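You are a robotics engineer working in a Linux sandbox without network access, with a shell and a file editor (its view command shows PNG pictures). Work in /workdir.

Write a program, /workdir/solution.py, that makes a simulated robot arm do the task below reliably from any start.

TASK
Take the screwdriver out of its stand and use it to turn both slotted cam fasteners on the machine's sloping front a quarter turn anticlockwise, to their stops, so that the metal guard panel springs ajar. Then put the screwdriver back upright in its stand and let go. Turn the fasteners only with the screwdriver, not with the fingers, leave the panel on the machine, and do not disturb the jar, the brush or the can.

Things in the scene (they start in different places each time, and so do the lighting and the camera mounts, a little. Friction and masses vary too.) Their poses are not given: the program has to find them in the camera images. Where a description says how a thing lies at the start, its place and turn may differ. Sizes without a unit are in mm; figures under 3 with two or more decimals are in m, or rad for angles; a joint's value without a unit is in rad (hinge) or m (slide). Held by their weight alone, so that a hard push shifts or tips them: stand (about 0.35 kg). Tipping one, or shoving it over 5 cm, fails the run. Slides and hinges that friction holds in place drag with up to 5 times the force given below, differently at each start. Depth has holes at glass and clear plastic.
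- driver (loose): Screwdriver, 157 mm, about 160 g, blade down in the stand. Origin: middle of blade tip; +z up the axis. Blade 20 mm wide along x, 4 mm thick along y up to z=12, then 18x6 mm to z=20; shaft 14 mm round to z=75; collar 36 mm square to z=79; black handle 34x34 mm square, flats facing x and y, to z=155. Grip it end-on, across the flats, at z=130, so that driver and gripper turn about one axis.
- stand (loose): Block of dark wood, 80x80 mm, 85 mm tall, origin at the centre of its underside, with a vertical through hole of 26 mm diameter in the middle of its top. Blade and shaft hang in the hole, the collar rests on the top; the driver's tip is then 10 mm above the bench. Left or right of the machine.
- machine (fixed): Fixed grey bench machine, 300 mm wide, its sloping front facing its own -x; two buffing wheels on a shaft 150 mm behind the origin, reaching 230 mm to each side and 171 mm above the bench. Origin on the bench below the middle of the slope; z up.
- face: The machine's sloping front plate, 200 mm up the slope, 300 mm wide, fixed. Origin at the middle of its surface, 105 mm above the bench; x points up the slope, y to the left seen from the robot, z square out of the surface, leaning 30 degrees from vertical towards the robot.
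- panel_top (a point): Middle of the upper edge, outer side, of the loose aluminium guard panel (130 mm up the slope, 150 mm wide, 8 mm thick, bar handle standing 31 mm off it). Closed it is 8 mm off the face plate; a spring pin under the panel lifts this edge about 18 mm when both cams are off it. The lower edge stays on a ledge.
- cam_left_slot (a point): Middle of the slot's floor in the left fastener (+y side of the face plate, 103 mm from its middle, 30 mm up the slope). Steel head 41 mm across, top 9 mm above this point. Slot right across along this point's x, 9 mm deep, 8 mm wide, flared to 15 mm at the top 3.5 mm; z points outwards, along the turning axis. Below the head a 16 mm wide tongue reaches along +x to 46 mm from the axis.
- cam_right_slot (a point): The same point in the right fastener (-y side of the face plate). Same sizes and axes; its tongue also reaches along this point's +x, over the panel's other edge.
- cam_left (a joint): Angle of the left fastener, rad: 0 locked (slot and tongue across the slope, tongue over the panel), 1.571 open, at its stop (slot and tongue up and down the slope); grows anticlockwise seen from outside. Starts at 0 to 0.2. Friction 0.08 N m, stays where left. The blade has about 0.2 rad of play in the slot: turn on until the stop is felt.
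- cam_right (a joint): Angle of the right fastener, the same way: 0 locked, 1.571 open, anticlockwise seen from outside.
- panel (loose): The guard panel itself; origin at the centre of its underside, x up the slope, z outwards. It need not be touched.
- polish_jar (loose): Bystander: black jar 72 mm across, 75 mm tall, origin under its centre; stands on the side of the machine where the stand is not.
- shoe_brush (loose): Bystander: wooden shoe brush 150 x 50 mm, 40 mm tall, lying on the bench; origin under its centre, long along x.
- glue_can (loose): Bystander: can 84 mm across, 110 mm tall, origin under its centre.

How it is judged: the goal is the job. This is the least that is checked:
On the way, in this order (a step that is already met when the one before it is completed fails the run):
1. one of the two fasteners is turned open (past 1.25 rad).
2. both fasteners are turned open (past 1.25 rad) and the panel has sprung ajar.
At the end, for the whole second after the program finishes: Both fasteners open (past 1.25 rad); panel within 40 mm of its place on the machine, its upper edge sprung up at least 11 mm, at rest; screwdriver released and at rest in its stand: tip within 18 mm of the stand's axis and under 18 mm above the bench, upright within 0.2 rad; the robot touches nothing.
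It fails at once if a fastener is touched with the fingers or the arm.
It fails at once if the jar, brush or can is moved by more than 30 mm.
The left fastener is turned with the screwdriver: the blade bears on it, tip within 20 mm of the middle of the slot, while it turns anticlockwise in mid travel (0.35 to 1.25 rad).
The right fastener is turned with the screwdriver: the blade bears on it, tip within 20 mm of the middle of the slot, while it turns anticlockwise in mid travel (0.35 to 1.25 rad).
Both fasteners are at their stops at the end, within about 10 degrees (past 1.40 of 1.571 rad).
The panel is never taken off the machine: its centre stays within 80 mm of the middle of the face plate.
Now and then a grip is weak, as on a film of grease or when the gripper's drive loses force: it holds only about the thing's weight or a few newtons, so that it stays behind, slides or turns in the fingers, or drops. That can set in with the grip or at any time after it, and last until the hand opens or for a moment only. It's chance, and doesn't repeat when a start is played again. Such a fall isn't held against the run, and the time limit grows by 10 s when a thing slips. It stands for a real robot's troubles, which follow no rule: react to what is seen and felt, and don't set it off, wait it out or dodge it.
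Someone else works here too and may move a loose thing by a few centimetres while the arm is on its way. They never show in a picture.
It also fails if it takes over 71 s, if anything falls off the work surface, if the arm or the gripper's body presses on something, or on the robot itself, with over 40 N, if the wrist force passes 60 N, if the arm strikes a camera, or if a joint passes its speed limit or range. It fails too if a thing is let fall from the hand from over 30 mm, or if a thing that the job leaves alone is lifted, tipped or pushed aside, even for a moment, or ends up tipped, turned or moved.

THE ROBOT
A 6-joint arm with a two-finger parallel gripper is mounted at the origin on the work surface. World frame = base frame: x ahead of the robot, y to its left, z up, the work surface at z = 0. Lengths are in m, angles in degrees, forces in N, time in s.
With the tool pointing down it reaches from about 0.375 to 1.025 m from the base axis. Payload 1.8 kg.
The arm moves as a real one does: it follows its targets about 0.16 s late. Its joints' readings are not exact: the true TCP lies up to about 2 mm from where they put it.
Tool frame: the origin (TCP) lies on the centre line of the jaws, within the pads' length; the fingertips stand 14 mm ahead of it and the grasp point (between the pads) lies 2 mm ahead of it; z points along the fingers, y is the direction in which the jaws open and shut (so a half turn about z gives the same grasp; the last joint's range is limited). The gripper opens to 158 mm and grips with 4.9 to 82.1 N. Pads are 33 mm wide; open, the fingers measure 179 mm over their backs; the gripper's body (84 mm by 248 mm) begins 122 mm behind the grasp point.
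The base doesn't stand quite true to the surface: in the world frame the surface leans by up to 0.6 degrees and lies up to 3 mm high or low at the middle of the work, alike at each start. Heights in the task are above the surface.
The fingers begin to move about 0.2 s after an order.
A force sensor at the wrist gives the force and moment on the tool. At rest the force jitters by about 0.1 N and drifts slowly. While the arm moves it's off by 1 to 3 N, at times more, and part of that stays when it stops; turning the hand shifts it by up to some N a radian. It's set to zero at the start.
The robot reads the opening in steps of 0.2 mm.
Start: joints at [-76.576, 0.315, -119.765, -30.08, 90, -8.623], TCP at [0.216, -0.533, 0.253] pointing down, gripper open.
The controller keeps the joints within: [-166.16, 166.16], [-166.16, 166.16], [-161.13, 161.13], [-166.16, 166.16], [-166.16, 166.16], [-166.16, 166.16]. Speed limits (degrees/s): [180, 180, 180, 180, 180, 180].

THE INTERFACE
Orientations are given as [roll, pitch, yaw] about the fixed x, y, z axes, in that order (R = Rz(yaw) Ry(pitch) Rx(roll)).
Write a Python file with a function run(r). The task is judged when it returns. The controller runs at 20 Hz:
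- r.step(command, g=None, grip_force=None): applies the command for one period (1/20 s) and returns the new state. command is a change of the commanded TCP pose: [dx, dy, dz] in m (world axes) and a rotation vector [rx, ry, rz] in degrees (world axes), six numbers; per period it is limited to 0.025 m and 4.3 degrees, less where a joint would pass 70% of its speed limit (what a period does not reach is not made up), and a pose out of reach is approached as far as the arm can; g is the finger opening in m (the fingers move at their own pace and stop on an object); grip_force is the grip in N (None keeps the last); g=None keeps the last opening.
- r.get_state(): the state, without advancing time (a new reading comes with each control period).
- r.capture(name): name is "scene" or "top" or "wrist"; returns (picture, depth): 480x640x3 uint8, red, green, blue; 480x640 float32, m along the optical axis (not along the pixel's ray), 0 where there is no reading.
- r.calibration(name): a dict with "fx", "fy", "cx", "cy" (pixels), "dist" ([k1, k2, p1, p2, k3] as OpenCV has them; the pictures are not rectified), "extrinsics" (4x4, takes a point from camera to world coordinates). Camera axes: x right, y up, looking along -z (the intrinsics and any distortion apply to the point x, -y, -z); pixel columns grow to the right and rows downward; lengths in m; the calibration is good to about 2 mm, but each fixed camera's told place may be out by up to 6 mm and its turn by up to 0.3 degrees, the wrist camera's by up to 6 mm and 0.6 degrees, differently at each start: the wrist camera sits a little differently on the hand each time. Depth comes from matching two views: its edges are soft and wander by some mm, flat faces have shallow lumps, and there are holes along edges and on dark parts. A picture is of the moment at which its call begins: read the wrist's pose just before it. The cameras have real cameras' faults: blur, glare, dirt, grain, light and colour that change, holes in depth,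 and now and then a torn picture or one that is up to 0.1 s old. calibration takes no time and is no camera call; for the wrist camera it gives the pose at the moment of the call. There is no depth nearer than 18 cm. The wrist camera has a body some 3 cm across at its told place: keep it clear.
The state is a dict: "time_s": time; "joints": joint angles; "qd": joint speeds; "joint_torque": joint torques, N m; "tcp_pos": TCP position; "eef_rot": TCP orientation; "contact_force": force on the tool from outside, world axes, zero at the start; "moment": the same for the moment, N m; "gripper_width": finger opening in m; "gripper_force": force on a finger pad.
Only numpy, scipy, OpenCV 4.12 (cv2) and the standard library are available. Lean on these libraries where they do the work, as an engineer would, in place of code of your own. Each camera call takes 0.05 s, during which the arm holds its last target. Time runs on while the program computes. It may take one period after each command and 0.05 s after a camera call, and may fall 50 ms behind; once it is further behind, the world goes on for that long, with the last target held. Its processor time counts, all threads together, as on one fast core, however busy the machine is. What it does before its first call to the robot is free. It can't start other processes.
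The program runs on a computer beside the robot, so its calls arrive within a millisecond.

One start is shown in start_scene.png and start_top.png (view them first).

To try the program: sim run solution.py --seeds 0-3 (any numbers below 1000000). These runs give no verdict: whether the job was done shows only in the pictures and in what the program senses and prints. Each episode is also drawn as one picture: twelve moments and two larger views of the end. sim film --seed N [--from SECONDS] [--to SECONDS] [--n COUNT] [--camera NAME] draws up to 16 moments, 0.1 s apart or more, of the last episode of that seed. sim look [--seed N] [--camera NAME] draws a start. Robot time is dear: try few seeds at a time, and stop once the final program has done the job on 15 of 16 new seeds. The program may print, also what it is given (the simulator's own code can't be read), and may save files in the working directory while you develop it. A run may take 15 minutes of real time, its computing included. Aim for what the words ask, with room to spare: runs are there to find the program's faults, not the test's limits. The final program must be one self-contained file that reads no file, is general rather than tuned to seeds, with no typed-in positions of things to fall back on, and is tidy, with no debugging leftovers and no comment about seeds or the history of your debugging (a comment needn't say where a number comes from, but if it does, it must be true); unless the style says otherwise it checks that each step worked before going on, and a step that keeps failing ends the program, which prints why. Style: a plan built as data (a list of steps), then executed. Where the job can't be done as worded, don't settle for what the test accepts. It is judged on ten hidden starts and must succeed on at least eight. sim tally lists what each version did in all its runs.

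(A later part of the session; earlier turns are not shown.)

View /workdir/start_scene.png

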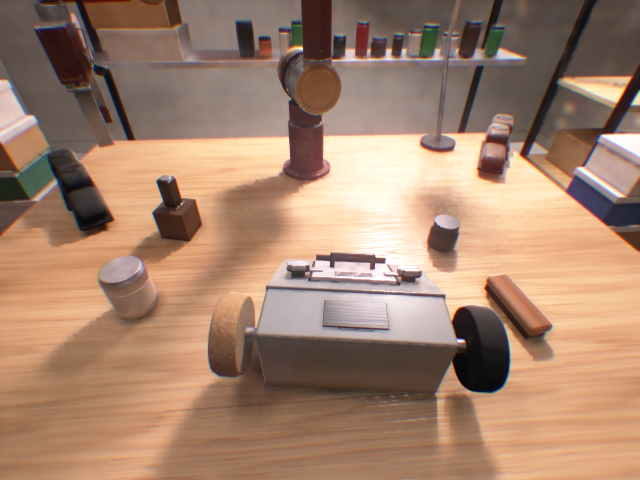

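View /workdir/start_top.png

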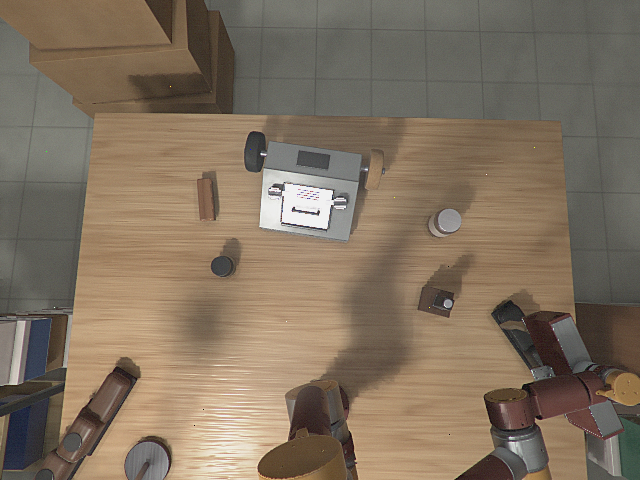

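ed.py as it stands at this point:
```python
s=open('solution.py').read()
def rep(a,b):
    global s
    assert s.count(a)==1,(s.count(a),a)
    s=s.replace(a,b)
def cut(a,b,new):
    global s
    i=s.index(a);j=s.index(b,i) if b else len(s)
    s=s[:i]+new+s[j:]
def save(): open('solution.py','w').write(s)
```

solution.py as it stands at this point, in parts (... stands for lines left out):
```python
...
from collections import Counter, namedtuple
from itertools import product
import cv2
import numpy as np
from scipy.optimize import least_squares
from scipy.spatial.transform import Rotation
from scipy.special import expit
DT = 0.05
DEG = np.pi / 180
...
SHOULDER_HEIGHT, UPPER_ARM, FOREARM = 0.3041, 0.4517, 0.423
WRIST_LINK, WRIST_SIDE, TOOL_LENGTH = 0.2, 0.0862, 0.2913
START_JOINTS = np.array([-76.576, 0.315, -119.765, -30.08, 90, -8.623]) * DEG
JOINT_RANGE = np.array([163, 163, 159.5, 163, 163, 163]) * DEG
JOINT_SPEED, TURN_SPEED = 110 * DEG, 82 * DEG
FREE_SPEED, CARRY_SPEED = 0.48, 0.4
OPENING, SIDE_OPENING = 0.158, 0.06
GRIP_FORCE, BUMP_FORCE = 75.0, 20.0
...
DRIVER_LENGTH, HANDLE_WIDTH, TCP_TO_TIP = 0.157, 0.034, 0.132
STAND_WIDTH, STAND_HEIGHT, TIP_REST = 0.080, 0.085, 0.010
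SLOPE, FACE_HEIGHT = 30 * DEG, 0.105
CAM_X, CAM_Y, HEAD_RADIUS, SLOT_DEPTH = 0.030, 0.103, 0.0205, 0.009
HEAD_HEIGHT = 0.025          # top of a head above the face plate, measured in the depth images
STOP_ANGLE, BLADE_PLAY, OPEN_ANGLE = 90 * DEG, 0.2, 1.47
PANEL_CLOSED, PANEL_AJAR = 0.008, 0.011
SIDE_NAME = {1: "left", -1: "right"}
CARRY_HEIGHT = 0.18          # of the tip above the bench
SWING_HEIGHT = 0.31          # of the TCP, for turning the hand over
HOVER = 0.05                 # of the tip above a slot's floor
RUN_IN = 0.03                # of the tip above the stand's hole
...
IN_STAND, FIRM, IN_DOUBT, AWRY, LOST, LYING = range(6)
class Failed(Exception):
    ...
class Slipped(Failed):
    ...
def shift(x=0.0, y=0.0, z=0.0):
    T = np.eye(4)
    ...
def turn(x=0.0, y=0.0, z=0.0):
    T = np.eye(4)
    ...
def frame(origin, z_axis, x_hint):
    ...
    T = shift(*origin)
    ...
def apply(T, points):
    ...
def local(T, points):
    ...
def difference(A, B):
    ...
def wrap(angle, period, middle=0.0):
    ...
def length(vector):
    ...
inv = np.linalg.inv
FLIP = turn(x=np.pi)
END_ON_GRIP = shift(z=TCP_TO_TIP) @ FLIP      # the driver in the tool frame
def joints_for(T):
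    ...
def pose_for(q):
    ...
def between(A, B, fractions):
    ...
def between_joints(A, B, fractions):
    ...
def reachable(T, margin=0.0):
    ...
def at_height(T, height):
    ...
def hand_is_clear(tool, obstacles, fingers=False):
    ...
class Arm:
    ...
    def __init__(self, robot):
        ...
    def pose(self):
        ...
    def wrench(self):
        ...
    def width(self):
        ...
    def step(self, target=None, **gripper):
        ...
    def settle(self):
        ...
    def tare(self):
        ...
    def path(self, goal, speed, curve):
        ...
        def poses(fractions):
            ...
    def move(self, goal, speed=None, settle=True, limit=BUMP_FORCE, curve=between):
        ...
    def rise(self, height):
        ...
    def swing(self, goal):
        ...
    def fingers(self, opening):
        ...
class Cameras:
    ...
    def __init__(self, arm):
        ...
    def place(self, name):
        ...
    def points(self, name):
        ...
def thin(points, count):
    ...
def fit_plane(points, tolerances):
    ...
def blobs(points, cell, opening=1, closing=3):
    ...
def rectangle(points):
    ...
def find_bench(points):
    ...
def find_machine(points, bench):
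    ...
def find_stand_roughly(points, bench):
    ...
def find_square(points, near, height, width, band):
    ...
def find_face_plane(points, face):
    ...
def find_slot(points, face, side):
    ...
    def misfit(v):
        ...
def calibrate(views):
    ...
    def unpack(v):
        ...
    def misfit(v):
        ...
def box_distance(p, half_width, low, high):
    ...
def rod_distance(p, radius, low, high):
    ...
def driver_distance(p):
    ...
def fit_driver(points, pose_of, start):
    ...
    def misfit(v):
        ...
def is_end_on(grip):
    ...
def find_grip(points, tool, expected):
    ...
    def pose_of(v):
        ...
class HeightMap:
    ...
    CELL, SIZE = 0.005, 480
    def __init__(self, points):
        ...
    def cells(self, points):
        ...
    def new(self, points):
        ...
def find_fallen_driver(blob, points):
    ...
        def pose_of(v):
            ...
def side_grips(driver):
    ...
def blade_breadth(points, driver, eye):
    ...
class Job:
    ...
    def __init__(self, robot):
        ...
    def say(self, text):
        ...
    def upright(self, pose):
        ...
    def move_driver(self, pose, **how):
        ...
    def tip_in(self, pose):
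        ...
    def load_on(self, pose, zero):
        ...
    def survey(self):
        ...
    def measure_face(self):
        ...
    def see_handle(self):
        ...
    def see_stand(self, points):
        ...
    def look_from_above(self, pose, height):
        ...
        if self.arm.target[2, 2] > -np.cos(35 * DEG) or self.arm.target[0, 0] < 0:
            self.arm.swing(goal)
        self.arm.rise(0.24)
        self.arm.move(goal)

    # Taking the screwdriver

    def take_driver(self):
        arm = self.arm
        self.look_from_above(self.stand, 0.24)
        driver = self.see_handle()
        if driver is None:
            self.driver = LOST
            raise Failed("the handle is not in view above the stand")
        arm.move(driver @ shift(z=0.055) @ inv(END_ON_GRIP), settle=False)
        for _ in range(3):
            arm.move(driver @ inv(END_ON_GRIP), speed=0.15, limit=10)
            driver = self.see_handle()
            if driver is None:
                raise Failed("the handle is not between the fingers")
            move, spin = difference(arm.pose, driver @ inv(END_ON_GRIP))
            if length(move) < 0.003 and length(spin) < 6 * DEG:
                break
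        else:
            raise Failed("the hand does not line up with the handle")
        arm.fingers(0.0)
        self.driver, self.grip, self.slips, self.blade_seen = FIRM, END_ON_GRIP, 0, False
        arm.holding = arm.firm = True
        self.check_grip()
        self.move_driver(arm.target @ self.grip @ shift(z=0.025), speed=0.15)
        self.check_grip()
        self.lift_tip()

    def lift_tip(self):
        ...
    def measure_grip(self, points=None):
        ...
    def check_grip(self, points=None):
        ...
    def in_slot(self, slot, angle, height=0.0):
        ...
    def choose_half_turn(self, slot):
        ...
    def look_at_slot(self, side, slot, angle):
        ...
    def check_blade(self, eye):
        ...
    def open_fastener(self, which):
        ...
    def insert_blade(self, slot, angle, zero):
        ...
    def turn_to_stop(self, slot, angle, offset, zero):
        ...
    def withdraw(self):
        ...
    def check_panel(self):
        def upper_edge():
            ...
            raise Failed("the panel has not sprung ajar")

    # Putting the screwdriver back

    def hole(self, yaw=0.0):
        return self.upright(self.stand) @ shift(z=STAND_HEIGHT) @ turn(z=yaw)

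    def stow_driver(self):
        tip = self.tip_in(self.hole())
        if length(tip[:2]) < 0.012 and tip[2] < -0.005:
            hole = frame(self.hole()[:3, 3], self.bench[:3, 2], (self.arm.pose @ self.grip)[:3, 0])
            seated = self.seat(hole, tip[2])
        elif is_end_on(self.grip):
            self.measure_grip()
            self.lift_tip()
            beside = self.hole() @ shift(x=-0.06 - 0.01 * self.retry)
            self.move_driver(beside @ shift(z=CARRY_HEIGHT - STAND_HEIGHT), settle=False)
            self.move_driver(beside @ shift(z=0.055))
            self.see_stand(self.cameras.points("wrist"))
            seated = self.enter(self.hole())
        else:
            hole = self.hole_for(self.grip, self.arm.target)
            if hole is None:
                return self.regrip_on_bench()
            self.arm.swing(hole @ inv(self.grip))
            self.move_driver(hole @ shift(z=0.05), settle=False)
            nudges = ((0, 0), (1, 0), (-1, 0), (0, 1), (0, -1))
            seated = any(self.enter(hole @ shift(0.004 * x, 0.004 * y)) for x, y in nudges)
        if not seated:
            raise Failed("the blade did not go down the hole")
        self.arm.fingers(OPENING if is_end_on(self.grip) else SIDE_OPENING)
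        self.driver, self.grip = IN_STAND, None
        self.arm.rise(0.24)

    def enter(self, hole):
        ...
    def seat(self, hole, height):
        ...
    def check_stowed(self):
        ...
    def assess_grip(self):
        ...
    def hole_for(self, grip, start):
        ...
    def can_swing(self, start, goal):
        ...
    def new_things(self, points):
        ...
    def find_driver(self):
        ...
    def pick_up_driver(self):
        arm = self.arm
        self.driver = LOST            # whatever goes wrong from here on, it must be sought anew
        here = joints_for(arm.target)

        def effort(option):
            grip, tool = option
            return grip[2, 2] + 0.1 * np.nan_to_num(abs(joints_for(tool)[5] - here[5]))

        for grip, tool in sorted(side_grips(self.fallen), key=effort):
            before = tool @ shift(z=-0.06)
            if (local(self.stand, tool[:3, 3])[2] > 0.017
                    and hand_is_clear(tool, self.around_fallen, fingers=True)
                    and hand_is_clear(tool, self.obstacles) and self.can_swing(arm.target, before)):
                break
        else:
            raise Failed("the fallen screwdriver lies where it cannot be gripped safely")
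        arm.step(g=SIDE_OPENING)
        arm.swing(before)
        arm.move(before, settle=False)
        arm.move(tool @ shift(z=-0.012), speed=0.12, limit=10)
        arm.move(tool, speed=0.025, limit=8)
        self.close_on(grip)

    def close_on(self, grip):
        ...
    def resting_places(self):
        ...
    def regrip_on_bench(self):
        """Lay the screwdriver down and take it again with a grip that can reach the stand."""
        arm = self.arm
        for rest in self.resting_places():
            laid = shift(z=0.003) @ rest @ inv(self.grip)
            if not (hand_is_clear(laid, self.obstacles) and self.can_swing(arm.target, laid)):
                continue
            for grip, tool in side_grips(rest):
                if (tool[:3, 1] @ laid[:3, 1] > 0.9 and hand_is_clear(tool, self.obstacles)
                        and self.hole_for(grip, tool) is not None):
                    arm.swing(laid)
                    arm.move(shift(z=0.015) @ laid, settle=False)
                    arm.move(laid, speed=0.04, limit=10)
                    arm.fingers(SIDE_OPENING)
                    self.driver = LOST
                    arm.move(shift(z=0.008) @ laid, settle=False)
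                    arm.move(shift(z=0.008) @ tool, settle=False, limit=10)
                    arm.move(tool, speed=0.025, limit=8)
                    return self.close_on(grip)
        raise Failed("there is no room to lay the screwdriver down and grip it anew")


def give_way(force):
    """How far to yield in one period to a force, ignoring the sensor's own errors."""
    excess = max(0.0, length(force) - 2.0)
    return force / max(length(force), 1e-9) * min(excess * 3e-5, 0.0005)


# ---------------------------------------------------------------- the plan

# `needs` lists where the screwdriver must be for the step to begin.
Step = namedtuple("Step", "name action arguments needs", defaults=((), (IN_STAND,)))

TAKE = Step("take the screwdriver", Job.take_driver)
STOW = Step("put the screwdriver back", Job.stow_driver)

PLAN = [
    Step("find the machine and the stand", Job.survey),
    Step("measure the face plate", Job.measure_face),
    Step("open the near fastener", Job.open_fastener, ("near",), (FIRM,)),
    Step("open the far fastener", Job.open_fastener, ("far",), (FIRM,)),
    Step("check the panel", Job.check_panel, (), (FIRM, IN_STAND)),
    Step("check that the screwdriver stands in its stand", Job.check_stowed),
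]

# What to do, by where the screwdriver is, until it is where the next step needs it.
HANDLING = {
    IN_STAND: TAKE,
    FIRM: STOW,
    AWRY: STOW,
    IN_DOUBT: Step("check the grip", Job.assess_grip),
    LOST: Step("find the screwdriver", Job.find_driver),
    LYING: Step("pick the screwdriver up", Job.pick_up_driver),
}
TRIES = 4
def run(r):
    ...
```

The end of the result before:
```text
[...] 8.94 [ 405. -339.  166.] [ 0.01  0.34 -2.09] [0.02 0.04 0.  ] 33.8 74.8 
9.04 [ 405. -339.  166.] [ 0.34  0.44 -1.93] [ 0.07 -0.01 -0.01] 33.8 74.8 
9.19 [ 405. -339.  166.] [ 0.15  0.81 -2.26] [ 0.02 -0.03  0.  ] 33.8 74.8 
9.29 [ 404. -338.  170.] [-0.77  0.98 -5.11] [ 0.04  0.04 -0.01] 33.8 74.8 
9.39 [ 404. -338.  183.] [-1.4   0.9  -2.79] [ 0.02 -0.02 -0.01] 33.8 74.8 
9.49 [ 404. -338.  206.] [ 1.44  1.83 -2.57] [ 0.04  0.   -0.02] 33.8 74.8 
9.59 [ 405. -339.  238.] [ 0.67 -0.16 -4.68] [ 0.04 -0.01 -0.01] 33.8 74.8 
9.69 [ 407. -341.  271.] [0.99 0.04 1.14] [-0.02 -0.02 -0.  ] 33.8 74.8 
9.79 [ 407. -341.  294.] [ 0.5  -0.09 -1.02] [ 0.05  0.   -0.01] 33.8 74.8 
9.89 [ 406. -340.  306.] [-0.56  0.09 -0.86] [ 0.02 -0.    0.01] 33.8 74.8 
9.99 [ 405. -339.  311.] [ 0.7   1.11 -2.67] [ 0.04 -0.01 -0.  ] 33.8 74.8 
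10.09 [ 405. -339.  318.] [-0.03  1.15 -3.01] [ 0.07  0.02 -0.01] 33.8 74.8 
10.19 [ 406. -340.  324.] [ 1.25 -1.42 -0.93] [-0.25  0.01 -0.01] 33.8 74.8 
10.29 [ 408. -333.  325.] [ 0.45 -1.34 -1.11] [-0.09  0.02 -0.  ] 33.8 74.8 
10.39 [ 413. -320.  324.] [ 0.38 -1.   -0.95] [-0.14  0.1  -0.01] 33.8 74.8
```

```bash
cd /workdir; python3 - <<'E'
from ed import *
rep('''    def take_driver(self):
''','''    def take_driver(self):
        if self.driver == FIRM:
            return
''')
rep('''    def stow_driver(self):
''','''    def stow_driver(self):
        if self.driver == IN_STAND:
            return
''')
rep('''                return self.regrip_on_bench()
''','''                self.regrip_on_bench()
                return
''')
rep("                    return self.close_on(grip)","                    self.close_on(grip)\n                    return")
rep('Job.take_driver)','Job.take_driver, (), (IN_STAND, FIRM))')
rep('Job.stow_driver)','Job.stow_driver, (), (FIRM, IN_STAND))')
rep('''Job.measure_face),
''','''Job.measure_face),
    TAKE,
''')
rep('''    Step("check that the screw''','''    STOW,
    Step("check that the screw''')
rep("# What to do, by where the screwdriver is, until it is where the next step needs it.","# After a slip: what to do, by where the screwdriver is, until the next step can begin.")
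save()
E
sed -n '585,$p' solution.py; awk 'length>101' solution.py; python3 -m pyflakes solution.py 2>&1 | head
```

```text
def blade_breadth(points, driver, eye):
    """Apparent width of the blade as a share of the shaft's, seen from `eye`; None if unseen."""
    p = local(frame(driver[:3, 3], driver[:3, 2], eye - driver[:3, 3]), points)
    p = p[(np.hypot(p[:, 0], p[:, 1]) < 0.024) & (p[:, 2] > -0.015) & (p[:, 2] < 0.065)]
    if len(p) < 80:
        return None
    rise = p[:, 2] - np.percentile(p[:, 2], 1)
    blade, shaft = p[rise < 0.011], p[(rise > 0.028) & (rise < 0.05)]
    if len(blade) < 5 or len(shaft) < 25:
        return None
    return blade[:, 1].std() / shaft[:, 1].std()


# ---------------------------------------------------------------- the job's steps

class Job:
    """What is known of the scene, and the steps that act on it."""

    def __init__(self, robot):
        self.arm = Arm(robot)
        self.cameras = Cameras(self.arm)
        self.bench = self.face = self.stand = self.height_map = self.obstacles = None
        self.fallen = self.around_fallen = None
        self.driver = IN_STAND
        self.grip = None              # the handle in the tool frame, while it is held
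        self.slips = 0                # since it was last gripped
        self.blade_turn = 0.0         # of the handle's frame from the slot, in whole quarters
        self.blade_seen = False
        self.retry = 0                # failures of the current step; each shifts its viewpoint

    def say(self, text):
        print(f"{self.arm.state['time_s']:5.1f} s  {text}")

    def upright(self, pose):
        return frame(pose[:3, 3], self.bench[:3, 2], self.bench[:3, 0])

    def move_driver(self, pose, **how):
        self.arm.move(pose @ inv(self.grip), **how)

    def tip_in(self, pose):
        return local(pose, (self.arm.pose @ self.grip)[:3, 3])

    def load_on(self, pose, zero):
        """Force on the tool in the axes of `pose`, and the moment about its z axis."""
        load = self.arm.wrench - zero
        return load[:3] @ pose[:3, :3], load[3:] @ pose[:3, 2]

    # Finding things

    def survey(self):
        points = self.cameras.points("top")
        self.bench = find_bench(points)
        self.face = find_machine(points, self.bench)
        self.stand = find_stand_roughly(points, self.bench)
        self.height_map = HeightMap(points)
        things = points[(points[:, 2] > -0.02) & (points[:, 2] < 0.2)]
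        eye = self.cameras.place("scene")[:3, 3] + list(product((-0.12, -0.06, 0, 0.06), repeat=3))
        self.obstacles = np.vstack([thin(things, 12000), np.repeat(eye, 3, axis=0)])

    def measure_face(self):
        """Look at the face plate with the hand turned two ways, which calibrates the camera."""
        views = []
        self.arm.rise(0.24)
        for roll, aside in ((-70 * DEG, 0.04), (25 * DEG, 0.0)):
            self.arm.move(self.face @ shift(CAM_X, aside, 0.21 + 0.02 * self.retry)
                          @ turn(z=roll) @ FLIP)
            points = self.cameras.points("wrist")
            face = find_face_plane(points, self.face)
            slots = {side: find_slot(points, face, side)[0][:3, 3] for side in SIDE_NAME}
            views.append((self.arm.pose, face[:3, 2], slots))
        self.cameras.mount_error, self.face = calibrate(views)

    def see_handle(self):
        """The screwdriver's pose in its stand, with the flats that suit the hand; None if absent."""
        for _ in range(2):
            points, tool = self.cameras.points("wrist"), self.arm.pose
            p = local(tool, points)
            fingers = (np.abs(p[:, 1]) > self.arm.width / 2 - 0.01) & (p[:, 2] < 0.03)
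            top = find_square(points[~fingers], self.stand, TIP_REST + DRIVER_LENGTH - 0.001,
                              HANDLE_WIDTH, 0.005)
            if top is not None:
                driver = top @ shift(z=0.001 - DRIVER_LENGTH)
                self.stand = driver @ shift(z=-TIP_REST)
                x, y, _ = (tool[:3, 0] + self.bench[:3, 0]) @ top[:3, :3]
                return driver @ turn(z=np.round(np.arctan2(y, x) / (np.pi / 2)) * np.pi / 2)
        return None

    def see_stand(self, points):
        top = find_square(points, self.stand, STAND_HEIGHT, STAND_WIDTH, 0.003)
        if top is None:
            raise Failed("the stand is not in view")
        self.stand = top @ shift(z=-STAND_HEIGHT)

    def look_from_above(self, pose, height):
        """Point the open hand straight down over `pose`."""
        goal = self.upright(pose) @ shift(z=height + 0.015 * self.retry) @ FLIP
        while length(goal[:2, 3]) < 0.3:
            goal[:2, 3] *= 1.02
        self.arm.step(g=OPENING)
        if self.arm.target[2, 2] > -np.cos(35 * DEG) or self.arm.target[0, 0] < 0:
            self.arm.swing(goal)
        self.arm.rise(0.24)
        self.arm.move(goal)

    # Taking the screwdriver

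    def take_driver(self):
        if self.driver == FIRM:
            return
        arm = self.arm
        self.look_from_above(self.stand, 0.24)
        driver = self.see_handle()
        if driver is None:
            self.driver = LOST
            raise Failed("the handle is not in view above the stand")
        arm.move(driver @ shift(z=0.055) @ inv(END_ON_GRIP), settle=False)
        for _ in range(3):
            arm.move(driver @ inv(END_ON_GRIP), speed=0.15, limit=10)
            driver = self.see_handle()
            if driver is None:
                raise Failed("the handle is not between the fingers")
            move, spin = difference(arm.pose, driver @ inv(END_ON_GRIP))
            if length(move) < 0.003 and length(spin) < 6 * DEG:
                break
        else:
            raise Failed("the hand does not line up with the handle")
        arm.fingers(0.0)
        self.driver, self.grip, self.slips, self.blade_seen = FIRM, END_ON_GRIP, 0, False
        arm.holding = arm.firm = True
        self.check_grip()
        self.move_driver(arm.target @ self.grip @ shift(z=0.025), speed=0.15)
        self.check_grip()
        self.lift_tip()

    def lift_tip(self):
        self.withdraw()
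        self.arm.rise(self.arm.target[2, 3] + CARRY_HEIGHT - self.tip_in(self.bench)[2])

    def measure_grip(self, points=None):
        """Find the screwdriver in the hand; gives how far its tip has moved there."""
        for _ in range(3):
            points = self.cameras.points("wrist") if points is None else points
            grip = find_grip(points, self.arm.pose, self.grip)
            if grip is not None:
                moved, self.grip = length(grip[:3, 3] - self.grip[:3, 3]), grip
                return moved
            points = None
        raise Slipped("the screwdriver is not seen in the hand")

    def check_grip(self, points=None):
        moved = self.measure_grip(points)
        if moved > 0.005:
            raise Slipped(f"the tip has moved by {moved * 1000:.0f} mm in the hand")

    # Turning a fastener

    def in_slot(self, slot, angle, height=0.0):
        """Tool pose with the blade at the fastener angle `angle`, `height` above the floor."""
        return slot @ shift(z=height) @ turn(z=angle + self.blade_turn) @ inv(self.grip)

    def choose_half_turn(self, slot):
        """The blade fits either way round: leave the last joint the most room for the turn."""
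        if abs(joints_for(self.in_slot(slot, 55 * DEG))[5]) > np.pi / 2:
            self.blade_turn += np.pi

    def look_at_slot(self, side, slot, angle):
        """Hover beside the slot, so that the handle does not hide it, and measure it."""
        for height, aside in ((HOVER, 0.032), (HOVER + 0.04, 0.025), (HOVER + 0.08, 0.018)):
            look = self.in_slot(slot, angle, height) @ shift(x=-aside - 0.006 * self.retry)
            if reachable(look, 2.5 * DEG):
                break
        self.arm.move(look)
        points = self.cameras.points("wrist")
        self.check_grip(points)
        return find_slot(points, self.face, side)

    def check_blade(self, eye):
        """The square handle hides which way the blade lies; it should be broadside to `eye`."""
        for _ in range(3):
            breadth = blade_breadth(self.cameras.points("scene"), self.arm.pose @ self.grip, eye)
            if breadth is not None and abs(breadth - 1) > 0.15:
                if breadth < 1:
                    self.blade_turn += np.pi / 2
                self.blade_seen = True
                return

    def open_fastener(self, which):
        near = 1 if local(self.face, self.stand[:3, 3])[1] > 0 else -1
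        side = near if which == "near" else -near
        slot = self.face @ shift(CAM_X, side * CAM_Y, HEAD_HEIGHT - SLOT_DEPTH) @ turn(z=np.pi / 2)
        eye = self.cameras.place("scene")[:3, 3]
        x, y, _ = local(slot, eye)
        self.withdraw()
        if abs(self.tip_in(self.face)[1]) > 0.15:
            self.lift_tip()
        self.choose_half_turn(slot)
        slot, angle = self.look_at_slot(side, slot, 0.1 if self.blade_seen else np.arctan2(x, -y))
        if angle > OPEN_ANGLE:
            return
        if not self.blade_seen:
            self.check_blade(eye)
            self.choose_half_turn(slot)
        for lean in np.arange(0, 6) * DEG:      # a slight lean spares a tightly folded elbow
            if all(reachable(self.in_slot(slot @ turn(x=lean), angle, height), DEG)
                   for height in (0, HOVER)):
                slot = slot @ turn(x=lean)
                break
        else:
            raise Failed("the fastener is out of the arm's reach")
        self.arm.move(self.in_slot(slot, angle, HOVER - 0.015), settle=False)
        try:
            self.arm.move(self.in_slot(slot, angle, SLOT_DEPTH + 0.005), speed=0.15, limit=10)
            zero = self.arm.tare()
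            offset = self.insert_blade(slot, angle, zero)
            self.turn_to_stop(slot, angle, offset, zero)
        finally:
            self.withdraw()
        _, angle = self.look_at_slot(side, slot, STOP_ANGLE)
        self.say(f"the {SIDE_NAME[side]} fastener is at {angle:.2f} rad")
        if angle < OPEN_ANGLE:
            raise Failed("the fastener is short of its stop")

    def insert_blade(self, slot, angle, zero):
        """Lower the blade to the slot's floor, yielding sideways; gives the tip's offset there."""
        offset = np.array([0, 0, SLOT_DEPTH + 0.005])
        for _ in range(60):
            force, _ = self.load_on(slot, zero)
            offset[:2] += give_way(force[:2])
            height = self.tip_in(slot)[2]
            if force[2] > 3 and height < 0.003:
                return offset + [0, 0, 0.0015]
            if force[2] > 12 or offset[2] < -0.005:
                break
            if force[2] < 6:
                offset[2] -= 0.0008 if offset[2] > 0.003 else 0.0004
            self.arm.step(self.in_slot(slot @ shift(*offset), angle))
        if height < 0:
            raise Slipped("the screwdriver gives way under a light push")
        if not self.blade_seen:
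            self.blade_turn += np.pi / 2
        self.blade_seen = False
        raise Failed(f"the blade stopped {height * 1000:.0f} mm above the slot's floor")

    def turn_to_stop(self, slot, angle, offset, zero):
        """Turn anticlockwise, yielding to forces on the tip, until the stop is felt."""
        expected = STOP_ANGLE + BLADE_PLAY
        rate, drag = 0.0, []
        try:
            while angle < expected + 16 * DEG:
                force, moment = self.load_on(slot, zero)
                if length(force) > 30:
                    raise Failed("the blade jammed in the slot")
                if angle < expected - 8 * DEG:
                    drag.append(-moment)
                elif -moment > np.median(drag[-12:] or [0.4]) + 0.3:
                    break
                if -moment > 1.2:
                    break
                offset[:2] += give_way(force[:2])
                offset[2] += max(0.0, give_way(force[2:])[0])
                rate = min(rate + 8 * DEG, 60 * DEG, max(16 * DEG, 4 * (expected - angle)))
                angle += rate * DT
                self.arm.step(self.in_slot(slot @ shift(*offset), angle))
        finally:
            for _ in range(5):
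                angle -= 2 * DEG
                self.arm.step(self.in_slot(slot @ shift(*offset), angle))

    def withdraw(self):
        """If the tip is close over the face plate, back it straight out."""
        x, y, z = local(self.face, (self.arm.target @ self.grip)[:3, 3])
        lack = HOVER + HEAD_HEIGHT - SLOT_DEPTH - z
        if abs(x) < 0.1 and abs(y) < 0.15 and lack > 0.01:
            self.arm.move(shift(*(self.face[:3, 2] * lack)) @ self.arm.target, speed=0.15,
                          settle=False, limit=45)

    def check_panel(self):
        def upper_edge():
            x, y, z = local(self.face, self.cameras.points("wrist")).T
            return z[(np.abs(x - 0.052) < 0.006) & (np.abs(y) < 0.065) & (np.abs(z) < 0.04)]

        edge = upper_edge()
        if len(edge) < 50:
            self.arm.rise(0.3)
            self.arm.move(self.face @ shift(0.01, 0, 0.26) @ FLIP)
            edge = upper_edge()
        if len(edge) < 50:
            raise Failed("the panel's upper edge is not in view")
        lift = np.median(edge) - PANEL_CLOSED
        self.say(f"the panel has sprung up by {lift * 1000:.0f} mm near its upper edge")
        if lift < PANEL_AJAR:
            raise Failed("the panel has not sprung ajar")

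    # Putting the screwdriver back

    def hole(self, yaw=0.0):
        return self.upright(self.stand) @ shift(z=STAND_HEIGHT) @ turn(z=yaw)

    def stow_driver(self):
        if self.driver == IN_STAND:
            return
        tip = self.tip_in(self.hole())
        if length(tip[:2]) < 0.012 and tip[2] < -0.005:
            hole = frame(self.hole()[:3, 3], self.bench[:3, 2], (self.arm.pose @ self.grip)[:3, 0])
            seated = self.seat(hole, tip[2])
        elif is_end_on(self.grip):
            self.measure_grip()
            self.lift_tip()
            beside = self.hole() @ shift(x=-0.06 - 0.01 * self.retry)
            self.move_driver(beside @ shift(z=CARRY_HEIGHT - STAND_HEIGHT), settle=False)
            self.move_driver(beside @ shift(z=0.055))
            self.see_stand(self.cameras.points("wrist"))
            seated = self.enter(self.hole())
        else:
            hole = self.hole_for(self.grip, self.arm.target)
            if hole is None:
                self.regrip_on_bench()
                return
            self.arm.swing(hole @ inv(self.grip))
            self.move_driver(hole @ shift(z=0.05), settle=False)
            nudges = ((0, 0), (1, 0), (-1, 0), (0, 1), (0, -1))
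            seated = any(self.enter(hole @ shift(0.004 * x, 0.004 * y)) for x, y in nudges)
        if not seated:
            raise Failed("the blade did not go down the hole")
        self.arm.fingers(OPENING if is_end_on(self.grip) else SIDE_OPENING)
        self.driver, self.grip = IN_STAND, None
        self.arm.rise(0.24)

    def enter(self, hole):
        """Go down the hole, with a run-in in which the joints can break away from their friction."""
        for _ in range(3):
            self.move_driver(hole @ shift(z=RUN_IN))
            if self.measure_grip() < 0.002:
                break
        return self.seat(hole, RUN_IN)

    def seat(self, hole, height):
        """Lower the tip from `height` until the collar rests; backs out if it is stopped early."""
        zero, aside = self.arm.tare(), np.zeros(2)
        rest, checked = TIP_REST - STAND_HEIGHT, height < 0
        while height > rest - 0.006:
            force, _ = self.load_on(hole, zero)
            if force[2] > 4:
                break
            aside += give_way(force[:2])
            if height < -0.01 and not checked:
                checked = True
                if self.measure_grip() > 0.005:
                    break
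            slow = -0.005 < height < 0.007 or height < rest + 0.009
            height -= 0.0008 if slow else 0.0025 if height > 0 else 0.004
            self.arm.step(hole @ shift(*aside, height) @ inv(self.grip))
        if self.tip_in(hole)[2] < rest + 0.006:
            self.arm.step(hole @ shift(*aside, height + 0.002) @ inv(self.grip))
            return True
        self.move_driver(hole @ shift(*aside, RUN_IN), speed=0.15, settle=False, limit=45)
        return False

    def check_stowed(self):
        self.look_from_above(self.stand, 0.24)
        if self.see_handle() is None:
            self.driver = LOST
            raise Failed("the screwdriver does not stand in the stand")

    # After a slip

    def assess_grip(self):
        """Carry on after one small slip if the grip is sound again; otherwise grip anew."""
        arm = self.arm
        arm.firm = False
        arm.settle()
        if not arm.holding:
            self.driver = LOST
            return
        self.driver, self.slips, self.blade_seen = AWRY, self.slips + 1, False
        self.measure_grip()
        move, spin = difference(END_ON_GRIP, self.grip)
        if (self.slips == 1 and length(move) < 0.012 and length(spin) < 3 * DEG
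                and self.tip_in(self.hole())[2] > 0
                and abs(arm.width - HANDLE_WIDTH) < 0.0015
                and arm.state["gripper_force"] > 0.8 * GRIP_FORCE and self.measure_grip() < 0.002):
            self.driver, arm.firm = FIRM, True

    def hole_for(self, grip, start):
        """The hole, turned to where a hand with this grip has room and least far to swing."""
        if grip[2, 2] > 0.1:          # the hand would have to come from below
            return None
        here, options = joints_for(at_height(start, SWING_HEIGHT)), []
        for yaw in np.arange(0, 2 * np.pi, 15 * DEG):
            hole = self.hole(yaw)
            above = at_height(hole @ inv(grip), SWING_HEIGHT)
            if reachable(above):
                options.append((np.abs(joints_for(above) - here).max(), yaw))
        others = self.obstacles[np.abs(local(self.stand, self.obstacles)[:, :2]).max(axis=1) > 0.05]
        for _, yaw in sorted(options):
            hole = self.hole(yaw)
            seated = hole @ shift(z=TIP_REST - STAND_HEIGHT) @ inv(grip)
            if hand_is_clear(seated, others) and self.can_swing(start, seated):
                return hole
        return None

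    def can_swing(self, start, goal):
        ends = [at_height(T, SWING_HEIGHT) for T in (start, goal)]
        return all(map(reachable, ends)) and all(
            hand_is_clear(T, self.obstacles) and T[2, 3] > SWING_HEIGHT - 0.04
            for T in between_joints(*ends, np.linspace(0.2, 1, 5)))

    def new_things(self, points):
        """Groups of points of about a screwdriver's size that were not there at the start."""
        points = self.height_map.new(points)
        points = points[np.abs(local(self.stand, points)[:, :2]).max(axis=1) > 0.046]
        return [blob for blob in blobs(points, 0.004, opening=2)
                if len(blob) > 60 and 0.05 < rectangle(blob)[1][1] < 0.19]

    def find_driver(self):
        """Look for the screwdriver after it has left the hand: in the stand, or lying about."""
        self.look_from_above(self.stand, 0.3)
        if self.see_handle() is not None:
            self.driver = IN_STAND
            return
        points = self.cameras.points("wrist")
        self.see_stand(points)
        found = self.new_things(np.vstack([thin(points, 60000), self.cameras.points("top")]))
        for blob in sorted(found, key=lambda b: abs(rectangle(b)[1][0] - HANDLE_WIDTH))[:2]:
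            rough = np.median(blob, axis=0)
            self.look_from_above(shift(rough[0] - 0.04, rough[1]), max(0.22, rough[2] + 0.13))
            points = self.cameras.points("wrist")
            points = points[local(self.arm.pose, points)[:, 2] > 0.03]
            points = points[np.abs(points - rough).max(axis=1) < 0.2]
            for close in self.new_things(points):
                self.fallen = find_fallen_driver(close, points)
                if self.fallen is not None:
                    points = thin(points, 20000)
                    self.around_fallen = points[driver_distance(local(self.fallen, points)) > 0.007]
                    self.driver = LYING
                    return
        raise Failed("the fallen screwdriver is not in view")

    def pick_up_driver(self):
        arm = self.arm
        self.driver = LOST            # whatever goes wrong from here on, it must be sought anew
        here = joints_for(arm.target)

        def effort(option):
            grip, tool = option
            return grip[2, 2] + 0.1 * np.nan_to_num(abs(joints_for(tool)[5] - here[5]))

        for grip, tool in sorted(side_grips(self.fallen), key=effort):
            before = tool @ shift(z=-0.06)
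            if (local(self.stand, tool[:3, 3])[2] > 0.017
                    and hand_is_clear(tool, self.around_fallen, fingers=True)
                    and hand_is_clear(tool, self.obstacles) and self.can_swing(arm.target, before)):
                break
        else:
            raise Failed("the fallen screwdriver lies where it cannot be gripped safely")
        arm.step(g=SIDE_OPENING)
        arm.swing(before)
        arm.move(before, settle=False)
        arm.move(tool @ shift(z=-0.012), speed=0.12, limit=10)
        arm.move(tool, speed=0.025, limit=8)
        self.close_on(grip)

    def close_on(self, grip):
        self.arm.fingers(0.0)
        self.driver, self.grip, self.arm.holding = AWRY, grip, True
        self.arm.move(shift(z=0.04) @ self.arm.target, speed=0.15)
        self.measure_grip()

    def resting_places(self):
        """Poses of the held screwdriver lying on a free part of the bench, nearest first."""
        things = self.obstacles[local(self.bench, self.obstacles)[:, 2] > 0.015]
        things = np.vstack([things, self.stand[:3, 3]])
        floor = self.upright(self.stand)
        spots = [radius * np.array([np.cos(bearing), np.sin(bearing), 0])
                 for radius in (0.42, 0.5, 0.58) for bearing in np.arange(-70, 71, 10) * DEG]
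        up = floor[:3, 2] * -np.sign(self.grip[2, 0])
        for spot in sorted(spots, key=lambda spot: length(spot - self.arm.target[:3, 3])):
            spot = apply(floor, local(floor, spot) * [1, 1, 0] + [0, 0, 0.018])
            for yaw in np.arange(8) * np.pi / 4:
                rest = frame(spot, floor[:3, :3] @ [np.cos(yaw), np.sin(yaw), 0], up)
                rest = rest @ shift(z=-0.125)
                _, y, z = local(rest, things).T
                if not np.any((np.abs(y) < 0.07) & (z > -0.05) & (z < 0.21)):
                    yield rest

    def regrip_on_bench(self):
        """Lay the screwdriver down and take it again with a grip that can reach the stand."""
        arm = self.arm
        for rest in self.resting_places():
            laid = shift(z=0.003) @ rest @ inv(self.grip)
            if not (hand_is_clear(laid, self.obstacles) and self.can_swing(arm.target, laid)):
                continue
            for grip, tool in side_grips(rest):
                if (tool[:3, 1] @ laid[:3, 1] > 0.9 and hand_is_clear(tool, self.obstacles)
                        and self.hole_for(grip, tool) is not None):
                    arm.swing(laid)
                    arm.move(shift(z=0.015) @ laid, settle=False)
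                    arm.move(laid, speed=0.04, limit=10)
                    arm.fingers(SIDE_OPENING)
                    self.driver = LOST
                    arm.move(shift(z=0.008) @ laid, settle=False)
                    arm.move(shift(z=0.008) @ tool, settle=False, limit=10)
                    arm.move(tool, speed=0.025, limit=8)
                    self.close_on(grip)
                    return
        raise Failed("there is no room to lay the screwdriver down and grip it anew")


def give_way(force):
    """How far to yield in one period to a force, ignoring the sensor's own errors."""
    excess = max(0.0, length(force) - 2.0)
    return force / max(length(force), 1e-9) * min(excess * 3e-5, 0.0005)


# ---------------------------------------------------------------- the plan

# `needs` lists where the screwdriver must be for the step to begin.
Step = namedtuple("Step", "name action arguments needs", defaults=((), (IN_STAND,)))

TAKE = Step("take the screwdriver", Job.take_driver, (), (IN_STAND, FIRM))
STOW = Step("put the screwdriver back", Job.stow_driver, (), (FIRM, IN_STAND))

PLAN = [
    Step("find the machine and the stand", Job.survey),
    Step("measure the face plate", Job.measure_face),
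    TAKE,
    Step("open the near fastener", Job.open_fastener, ("near",), (FIRM,)),
    Step("open the far fastener", Job.open_fastener, ("far",), (FIRM,)),
    Step("check the panel", Job.check_panel, (), (FIRM, IN_STAND)),
    STOW,
    Step("check that the screwdriver stands in its stand", Job.check_stowed),
]

# After a slip: what to do, by where the screwdriver is, until the next step can begin.
HANDLING = {
    IN_STAND: TAKE,
    FIRM: STOW,
    AWRY: STOW,
    IN_DOUBT: Step("check the grip", Job.assess_grip),
    LOST: Step("find the screwdriver", Job.find_driver),
    LYING: Step("pick the screwdriver up", Job.pick_up_driver),
}

TRIES = 4


def run(r):
    job, failures = Job(r), Counter()
    remaining = list(PLAN)
    while remaining:
        step = remaining[0] if job.driver in remaining[0].needs else HANDLING[job.driver]
        job.retry = failures[step.name]
        job.say(step.name)
        try:
            step.action(job, *step.arguments)
        except Failed as why:
            job.say(f"that did not work: {why}")
            failures[step.name] += 1
            if failures[step.name] == TRIES:
                job.say(f"giving up, unable to {step.name}: {why}")
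                return
            if isinstance(why, Slipped) and not (job.driver == AWRY and job.arm.holding):
                job.driver = IN_DOUBT
        else:
            if step is remaining[0]:
                remaining.pop(0)
    job.say("done")
```

```bash
cd /workdir; sim run solution.py --seeds 200-207 | grep -v -e 'find the mach' -e 'measure the face' -e printed -e 'check the panel' -e 'open the' -e 'check that'
```

```text
seed 200: ran (37.34 s, 0.14 s of it while the program computed)
  peaks (forces smoothed over 0.04 s; joint_speed as a share of its limit): {'wrist_N': 12.56, 'joint_speed': 0.6}
      4.5 s  take the screwdriver
     19.2 s  the right fastener is at 1.59 rad
     28.1 s  the left fastener is at 1.57 rad
     28.2 s  the panel has sprung up by 18 mm near its upper edge
     28.2 s  put the screwdriver back
     36.0 s  done
seed 201: ran (37.29 s, 0.14 s of it while the program computed)
  peaks (forces smoothed over 0.04 s; joint_speed as a share of its limit): {'wrist_N': 8.76, 'joint_speed': 0.56}
      4.5 s  take the screwdriver
     19.5 s  the left fastener is at 1.56 rad
     28.5 s  the right fastener is at 1.55 rad
     28.5 s  the panel has sprung up by 18 mm near its upper edge
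     28.5 s  put the screwdriver back
     35.9 s  done
seed 202: ran (37.43 s, 0.13 s of it while the program computed)
  peaks (forces smoothed over 0.04 s; joint_speed as a share of its limit): {'wrist_N': 10.83, 'joint_speed': 0.53}
      4.4 s  take the screwdriver
     19.8 s  the left fastener is at 1.62 rad
     28.6 s  the right fastener is at 1.58 rad
     28.6 s  the panel has sprung up by 18 mm near its upper edge
     28.6 s  put the screwdriver back
     36.1 s  done
seed 203: ran (37.44 s, 0.14 s of it while the program computed)
  peaks (forces smoothed over 0.04 s; joint_speed as a share of its limit): {'wrist_N': 10.9, 'joint_speed': 0.61}
      4.3 s  take the screwdriver
     11.6 s  that did not work: the grip has weakened
     11.6 s  check the grip
     19.7 s  the right fastener is at 1.58 rad
     28.5 s  the left fastener is at 1.59 rad
     28.5 s  the panel has sprung up by 18 mm near its upper edge
     28.5 s  put the screwdriver back
     36.1 s  done
seed 204: ran (37.3 s, 0.1 s of it while the program computed)
  peaks (forces smoothed over 0.04 s; joint_speed as a share of its limit): {'wrist_N': 11.11, 'joint_speed': 0.46}
      4.5 s  take the screwdriver
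     19.6 s  the left fastener is at 1.59 rad
     28.3 s  the right fastener is at 1.58 rad
     28.4 s  the panel has sprung up by 18 mm near its upper edge
     28.4 s  put the screwdriver back
     36.0 s  done
seed 205: ran (37.78 s, 0.12 s of it while the program computed)
  peaks (forces smoothed over 0.04 s; joint_speed as a share of its limit): {'wrist_N': 9.35, 'joint_speed': 0.46}
      4.5 s  take the screwdriver
     19.8 s  the left fastener is at 1.58 rad
     28.8 s  the right fastener is at 1.58 rad
     28.8 s  the panel has sprung up by 18 mm near its upper edge
     28.8 s  put the screwdriver back
     36.4 s  done
seed 206: ran (37.23 s, 0.12 s of it while the program computed)
  peaks (forces smoothed over 0.04 s; joint_speed as a share of its limit): {'wrist_N': 11.52, 'joint_speed': 0.46}
      4.4 s  take the screwdriver
     19.6 s  the left fastener is at 1.60 rad
     28.2 s  the right fastener is at 1.59 rad
     28.3 s  the panel has sprung up by 18 mm near its upper edge
     28.3 s  put the screwdriver back
     35.9 s  done
seed 207: ran (37.03 s, 0.12 s of it while the program computed)
  peaks (forces smoothed over 0.04 s; joint_speed as a share of its limit): {'wrist_N': 8.6, 'joint_speed': 0.59}
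      4.3 s  take the screwdriver
     19.0 s  the right fastener is at 1.56 rad
     28.1 s  the left fastener is at 1.56 rad
     28.1 s  the panel has sprung up by 18 mm near its upper edge
     28.1 s  put the screwdriver back
     35.7 s  done
seed 200 drawn, picture: /workdir/pics/film_48_200.png
seed 201 drawn, picture: /workdir/pics/film_48_201.png
seed 202 drawn, picture: /workdir/pics/film_48_202.png
seed 203 drawn, picture: /workdir/pics/film_48_203.png
seed 204 drawn, picture: /workdir/pics/film_48_204.png
seed 205 drawn, picture: /workdir/pics/film_48_205.png
seed 206 drawn, picture: /workdir/pics/film_48_206.png
seed 207 drawn, picture: /workdir/pics/film_48_207.png
8 run
```

```bash
cd /workdir; sim run solution.py --seeds 208-215 | grep -v -e 'find the mach' -e 'measure the face' -e printed -e 'check the panel' -e 'open the' -e 'check that' -e drawn; python3 - <<'E'
import cv2,glob,numpy as np
T=[]
for s in range(200,216):
    im=cv2.imread(glob.glob('pics/film_*_%d.png'%s)[0]); a=im[675+130:675+330,200:460]; b=cv2.resize(im[675+110:675+330,740:1060],(291,200)); t=np.hstack([a,b]); cv2.putText(t,str(s),(4,16),0,.6,(0,0,255),2); T.append(t)
cv2.imwrite('pics/ends.png',np.vstack([np.hstack(T[i:i+4]) for i in range(0,16,4)]))
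E
```

View /workdir/pics/ends.png

```text
seed 208: ran (37.77 s, 0.12 s of it while the program computed)
  peaks (forces smoothed over 0.04 s; joint_speed as a share of its limit): {'wrist_N': 10.32, 'joint_speed': 0.61}
      4.3 s  take the screwdriver
     19.5 s  the right fastener is at 1.58 rad
     28.5 s  the left fastener is at 1.57 rad
     28.6 s  the panel has sprung up by 19 mm near its upper edge
     28.6 s  put the screwdriver back
     36.4 s  done
seed 209: ran (37.53 s, 0.12 s of it while the program computed)
  peaks (forces smoothed over 0.04 s; joint_speed as a share of its limit): {'wrist_N': 9.25, 'joint_speed': 0.46}
      4.4 s  take the screwdriver
     19.8 s  the left fastener is at 1.55 rad
     28.8 s  the right fastener is at 1.56 rad
     28.8 s  the panel has sprung up by 18 mm near its upper edge
     28.8 s  put the screwdriver back
     36.2 s  done
seed 210: ran (37.74 s, 0.14 s of it while the program computed)
  peaks (forces smoothed over 0.04 s; joint_speed as a share of its limit): {'wrist_N': 9.53, 'joint_speed': 0.59}
      4.4 s  take the screwdriver
     19.5 s  the right fastener is at 1.56 rad
     28.5 s  the left fastener is at 1.55 rad
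     28.6 s  the panel has sprung up by 18 mm near its upper edge
     28.6 s  put the screwdriver back
     36.4 s  done
seed 211: ran (37.06 s, 0.11 s of it while the program computed)
  peaks (forces smoothed over 0.04 s; joint_speed as a share of its limit): {'wrist_N': 11.35, 'joint_speed': 0.58}
      4.4 s  take the screwdriver
     19.1 s  the right fastener is at 1.57 rad
     28.1 s  the left fastener is at 1.56 rad
     28.2 s  the panel has sprung up by 19 mm near its upper edge
     28.2 s  put the screwdriver back
     35.7 s  done
seed 212: ran (42.03 s, 0.12 s of it while the program computed)
  peaks (forces smoothed over 0.04 s; joint_speed as a share of its limit): {'wrist_N': 10.96, 'joint_speed': 0.58}
      4.3 s  take the screwdriver
     20.4 s  the left fastener is at 1.59 rad
     31.5 s  the right fastener is at 1.61 rad
     33.6 s  the panel has sprung up by 18 mm near its upper edge
     33.6 s  put the screwdriver back
     40.7 s  done
seed 213: ran (38.23 s, 0.13 s of it while the program computed)
  peaks (forces smoothed over 0.04 s; joint_speed as a share of its limit): {'wrist_N': 10.18, 'joint_speed': 0.59}
      4.5 s  take the screwdriver
     20.2 s  the right fastener is at 1.58 rad
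     29.1 s  the left fastener is at 1.58 rad
     29.1 s  the panel has sprung up by 18 mm near its upper edge
     29.1 s  put the screwdriver back
     36.9 s  done
seed 214: ran (36.37 s, 0.12 s of it while the program computed)
  peaks (forces smoothed over 0.04 s; joint_speed as a share of its limit): {'wrist_N': 10.64, 'joint_speed': 0.61}
      4.3 s  take the screwdriver
     18.6 s  the right fastener is at 1.55 rad
     27.6 s  the left fastener is at 1.56 rad
     27.6 s  the panel has sprung up by 19 mm near its upper edge
     27.6 s  put the screwdriver back
     35.0 s  done
seed 215: ran (37.63 s, 0.13 s of it while the program computed)
  peaks (forces smoothed over 0.04 s; joint_speed as a share of its limit): {'wrist_N': 8.78, 'joint_speed': 0.52}
      4.2 s  take the screwdriver
     19.4 s  the left fastener is at 1.54 rad
     28.4 s  the right fastener is at 1.54 rad
     28.4 s  the panel has sprung up by 18 mm near its upper edge
     28.4 s  put the screwdriver back
     36.3 s  done
8 run
```

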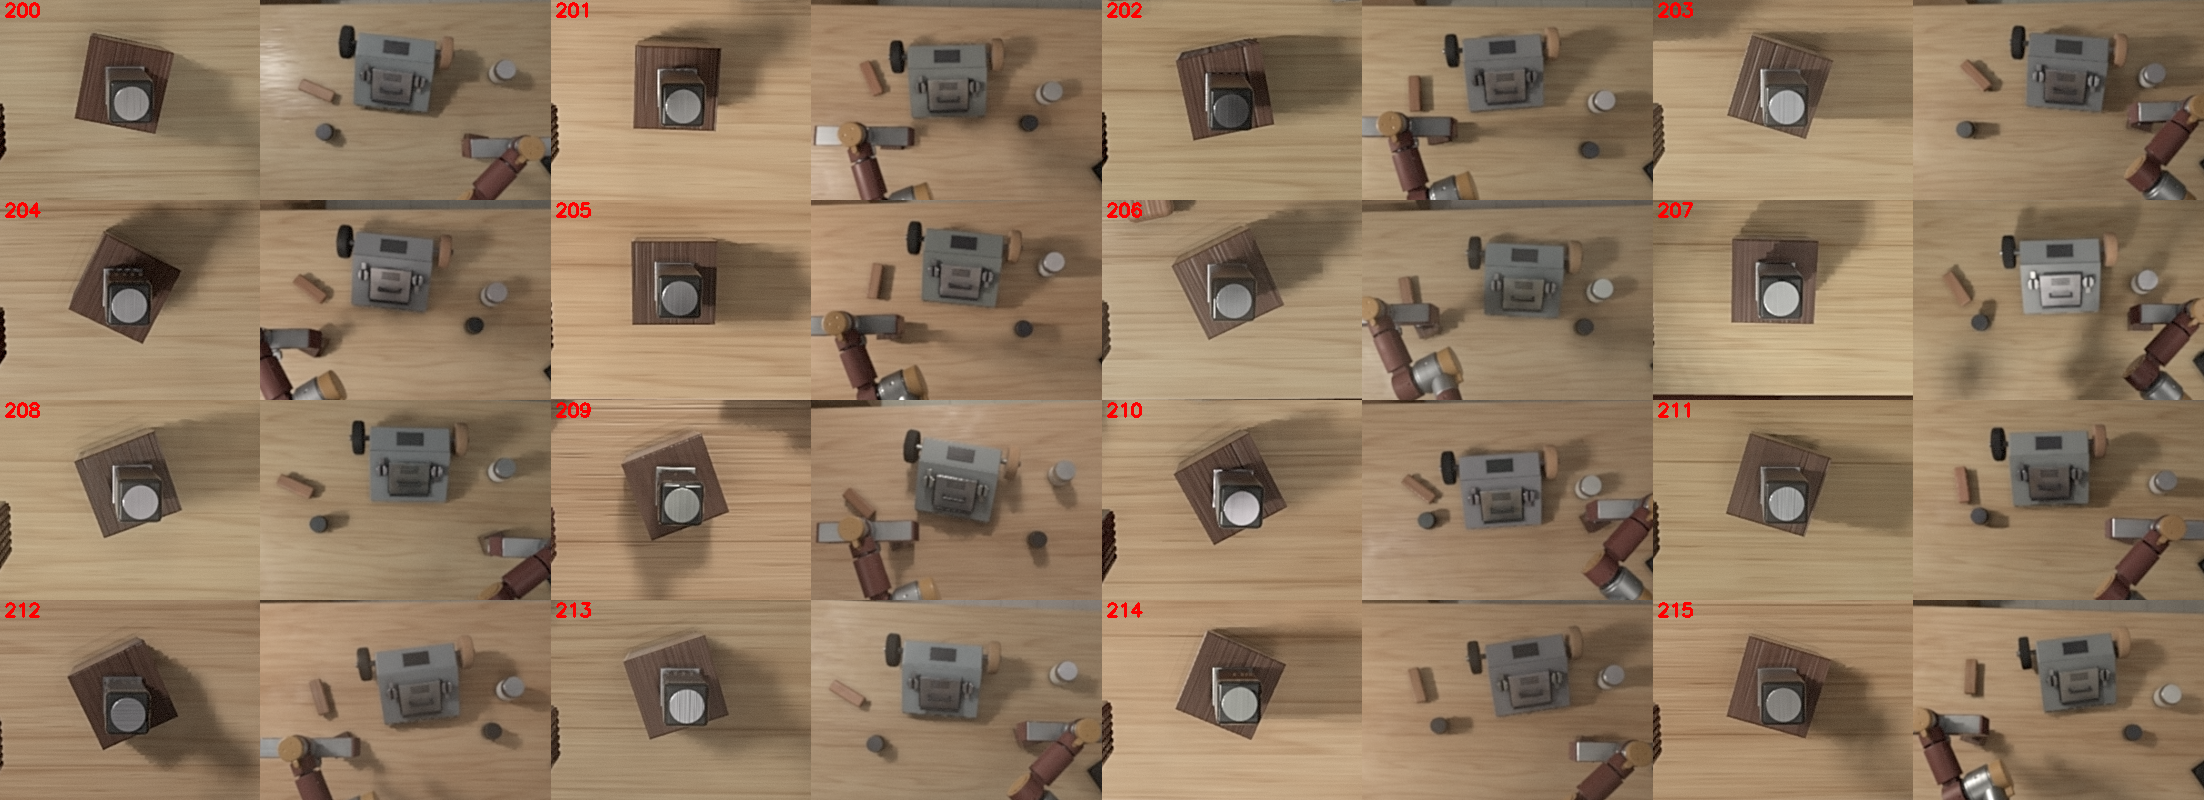

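```bash
cd /workdir; sim tally | tail -30; mkdir -p dev && mv t*.py v?.py v1_solution.txt probe*.py base.py rec.py inj.py ed.py n.py l.py dev.py go*.sh dev/; rm -rf data __pycache__; ls; grep -n -i -e seed -e pickle -e 'open(' solution.py
```

```text
version 1, probe0.py: 6 runs, on seeds 0-5; peak wrist force 0 N, highest fall 0 mm, largest shift of a thing to be left alone 0 mm
version 2, probe1.py: 3 runs, on seeds 0-2; peak wrist force 2 N, highest fall 0 mm, largest shift of a thing to be left alone 0 mm
version 3, probe2.py: 3 runs, on seeds 3-5; peak wrist force 8 N, highest fall 0 mm, largest shift of a thing to be left alone 0 mm
version 4, dev.py: 2 runs, on seeds 0-1; peak wrist force 12 N, highest fall 0 mm, largest shift of a thing to be left alone 0 mm
version 5, dev.py: 8 runs, on seeds 2-9; peak wrist force 10 N, highest fall 0 mm, largest shift of a thing to be left alone 0 mm
version 6, dev.py: 4 runs, on seeds 2-5; peak wrist force 64 N, highest fall 205 mm, largest shift of a thing to be left alone 0 mm
version 7, dev.py: 2 runs, on seeds 2,5; peak wrist force 11 N, highest fall 209 mm, largest shift of a thing to be left alone 0 mm
version 8, dev.py: 4 runs, on seeds 6-9; peak wrist force 12 N, highest fall 131 mm, largest shift of a thing to be left alone 0 mm
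version 9, dev.py: 8 runs, on seeds 100-107; peak wrist force 11 N, highest fall 0 mm, largest shift of a thing to be left alone 0 mm
version 10, solution.py as it stands: 16 runs, on seeds 200-215; peak wrist force 13 N, highest fall 0 mm, largest shift of a thing to be left alone 0 mm
dev
pics
solution.py
start_scene.png
start_top.png
```

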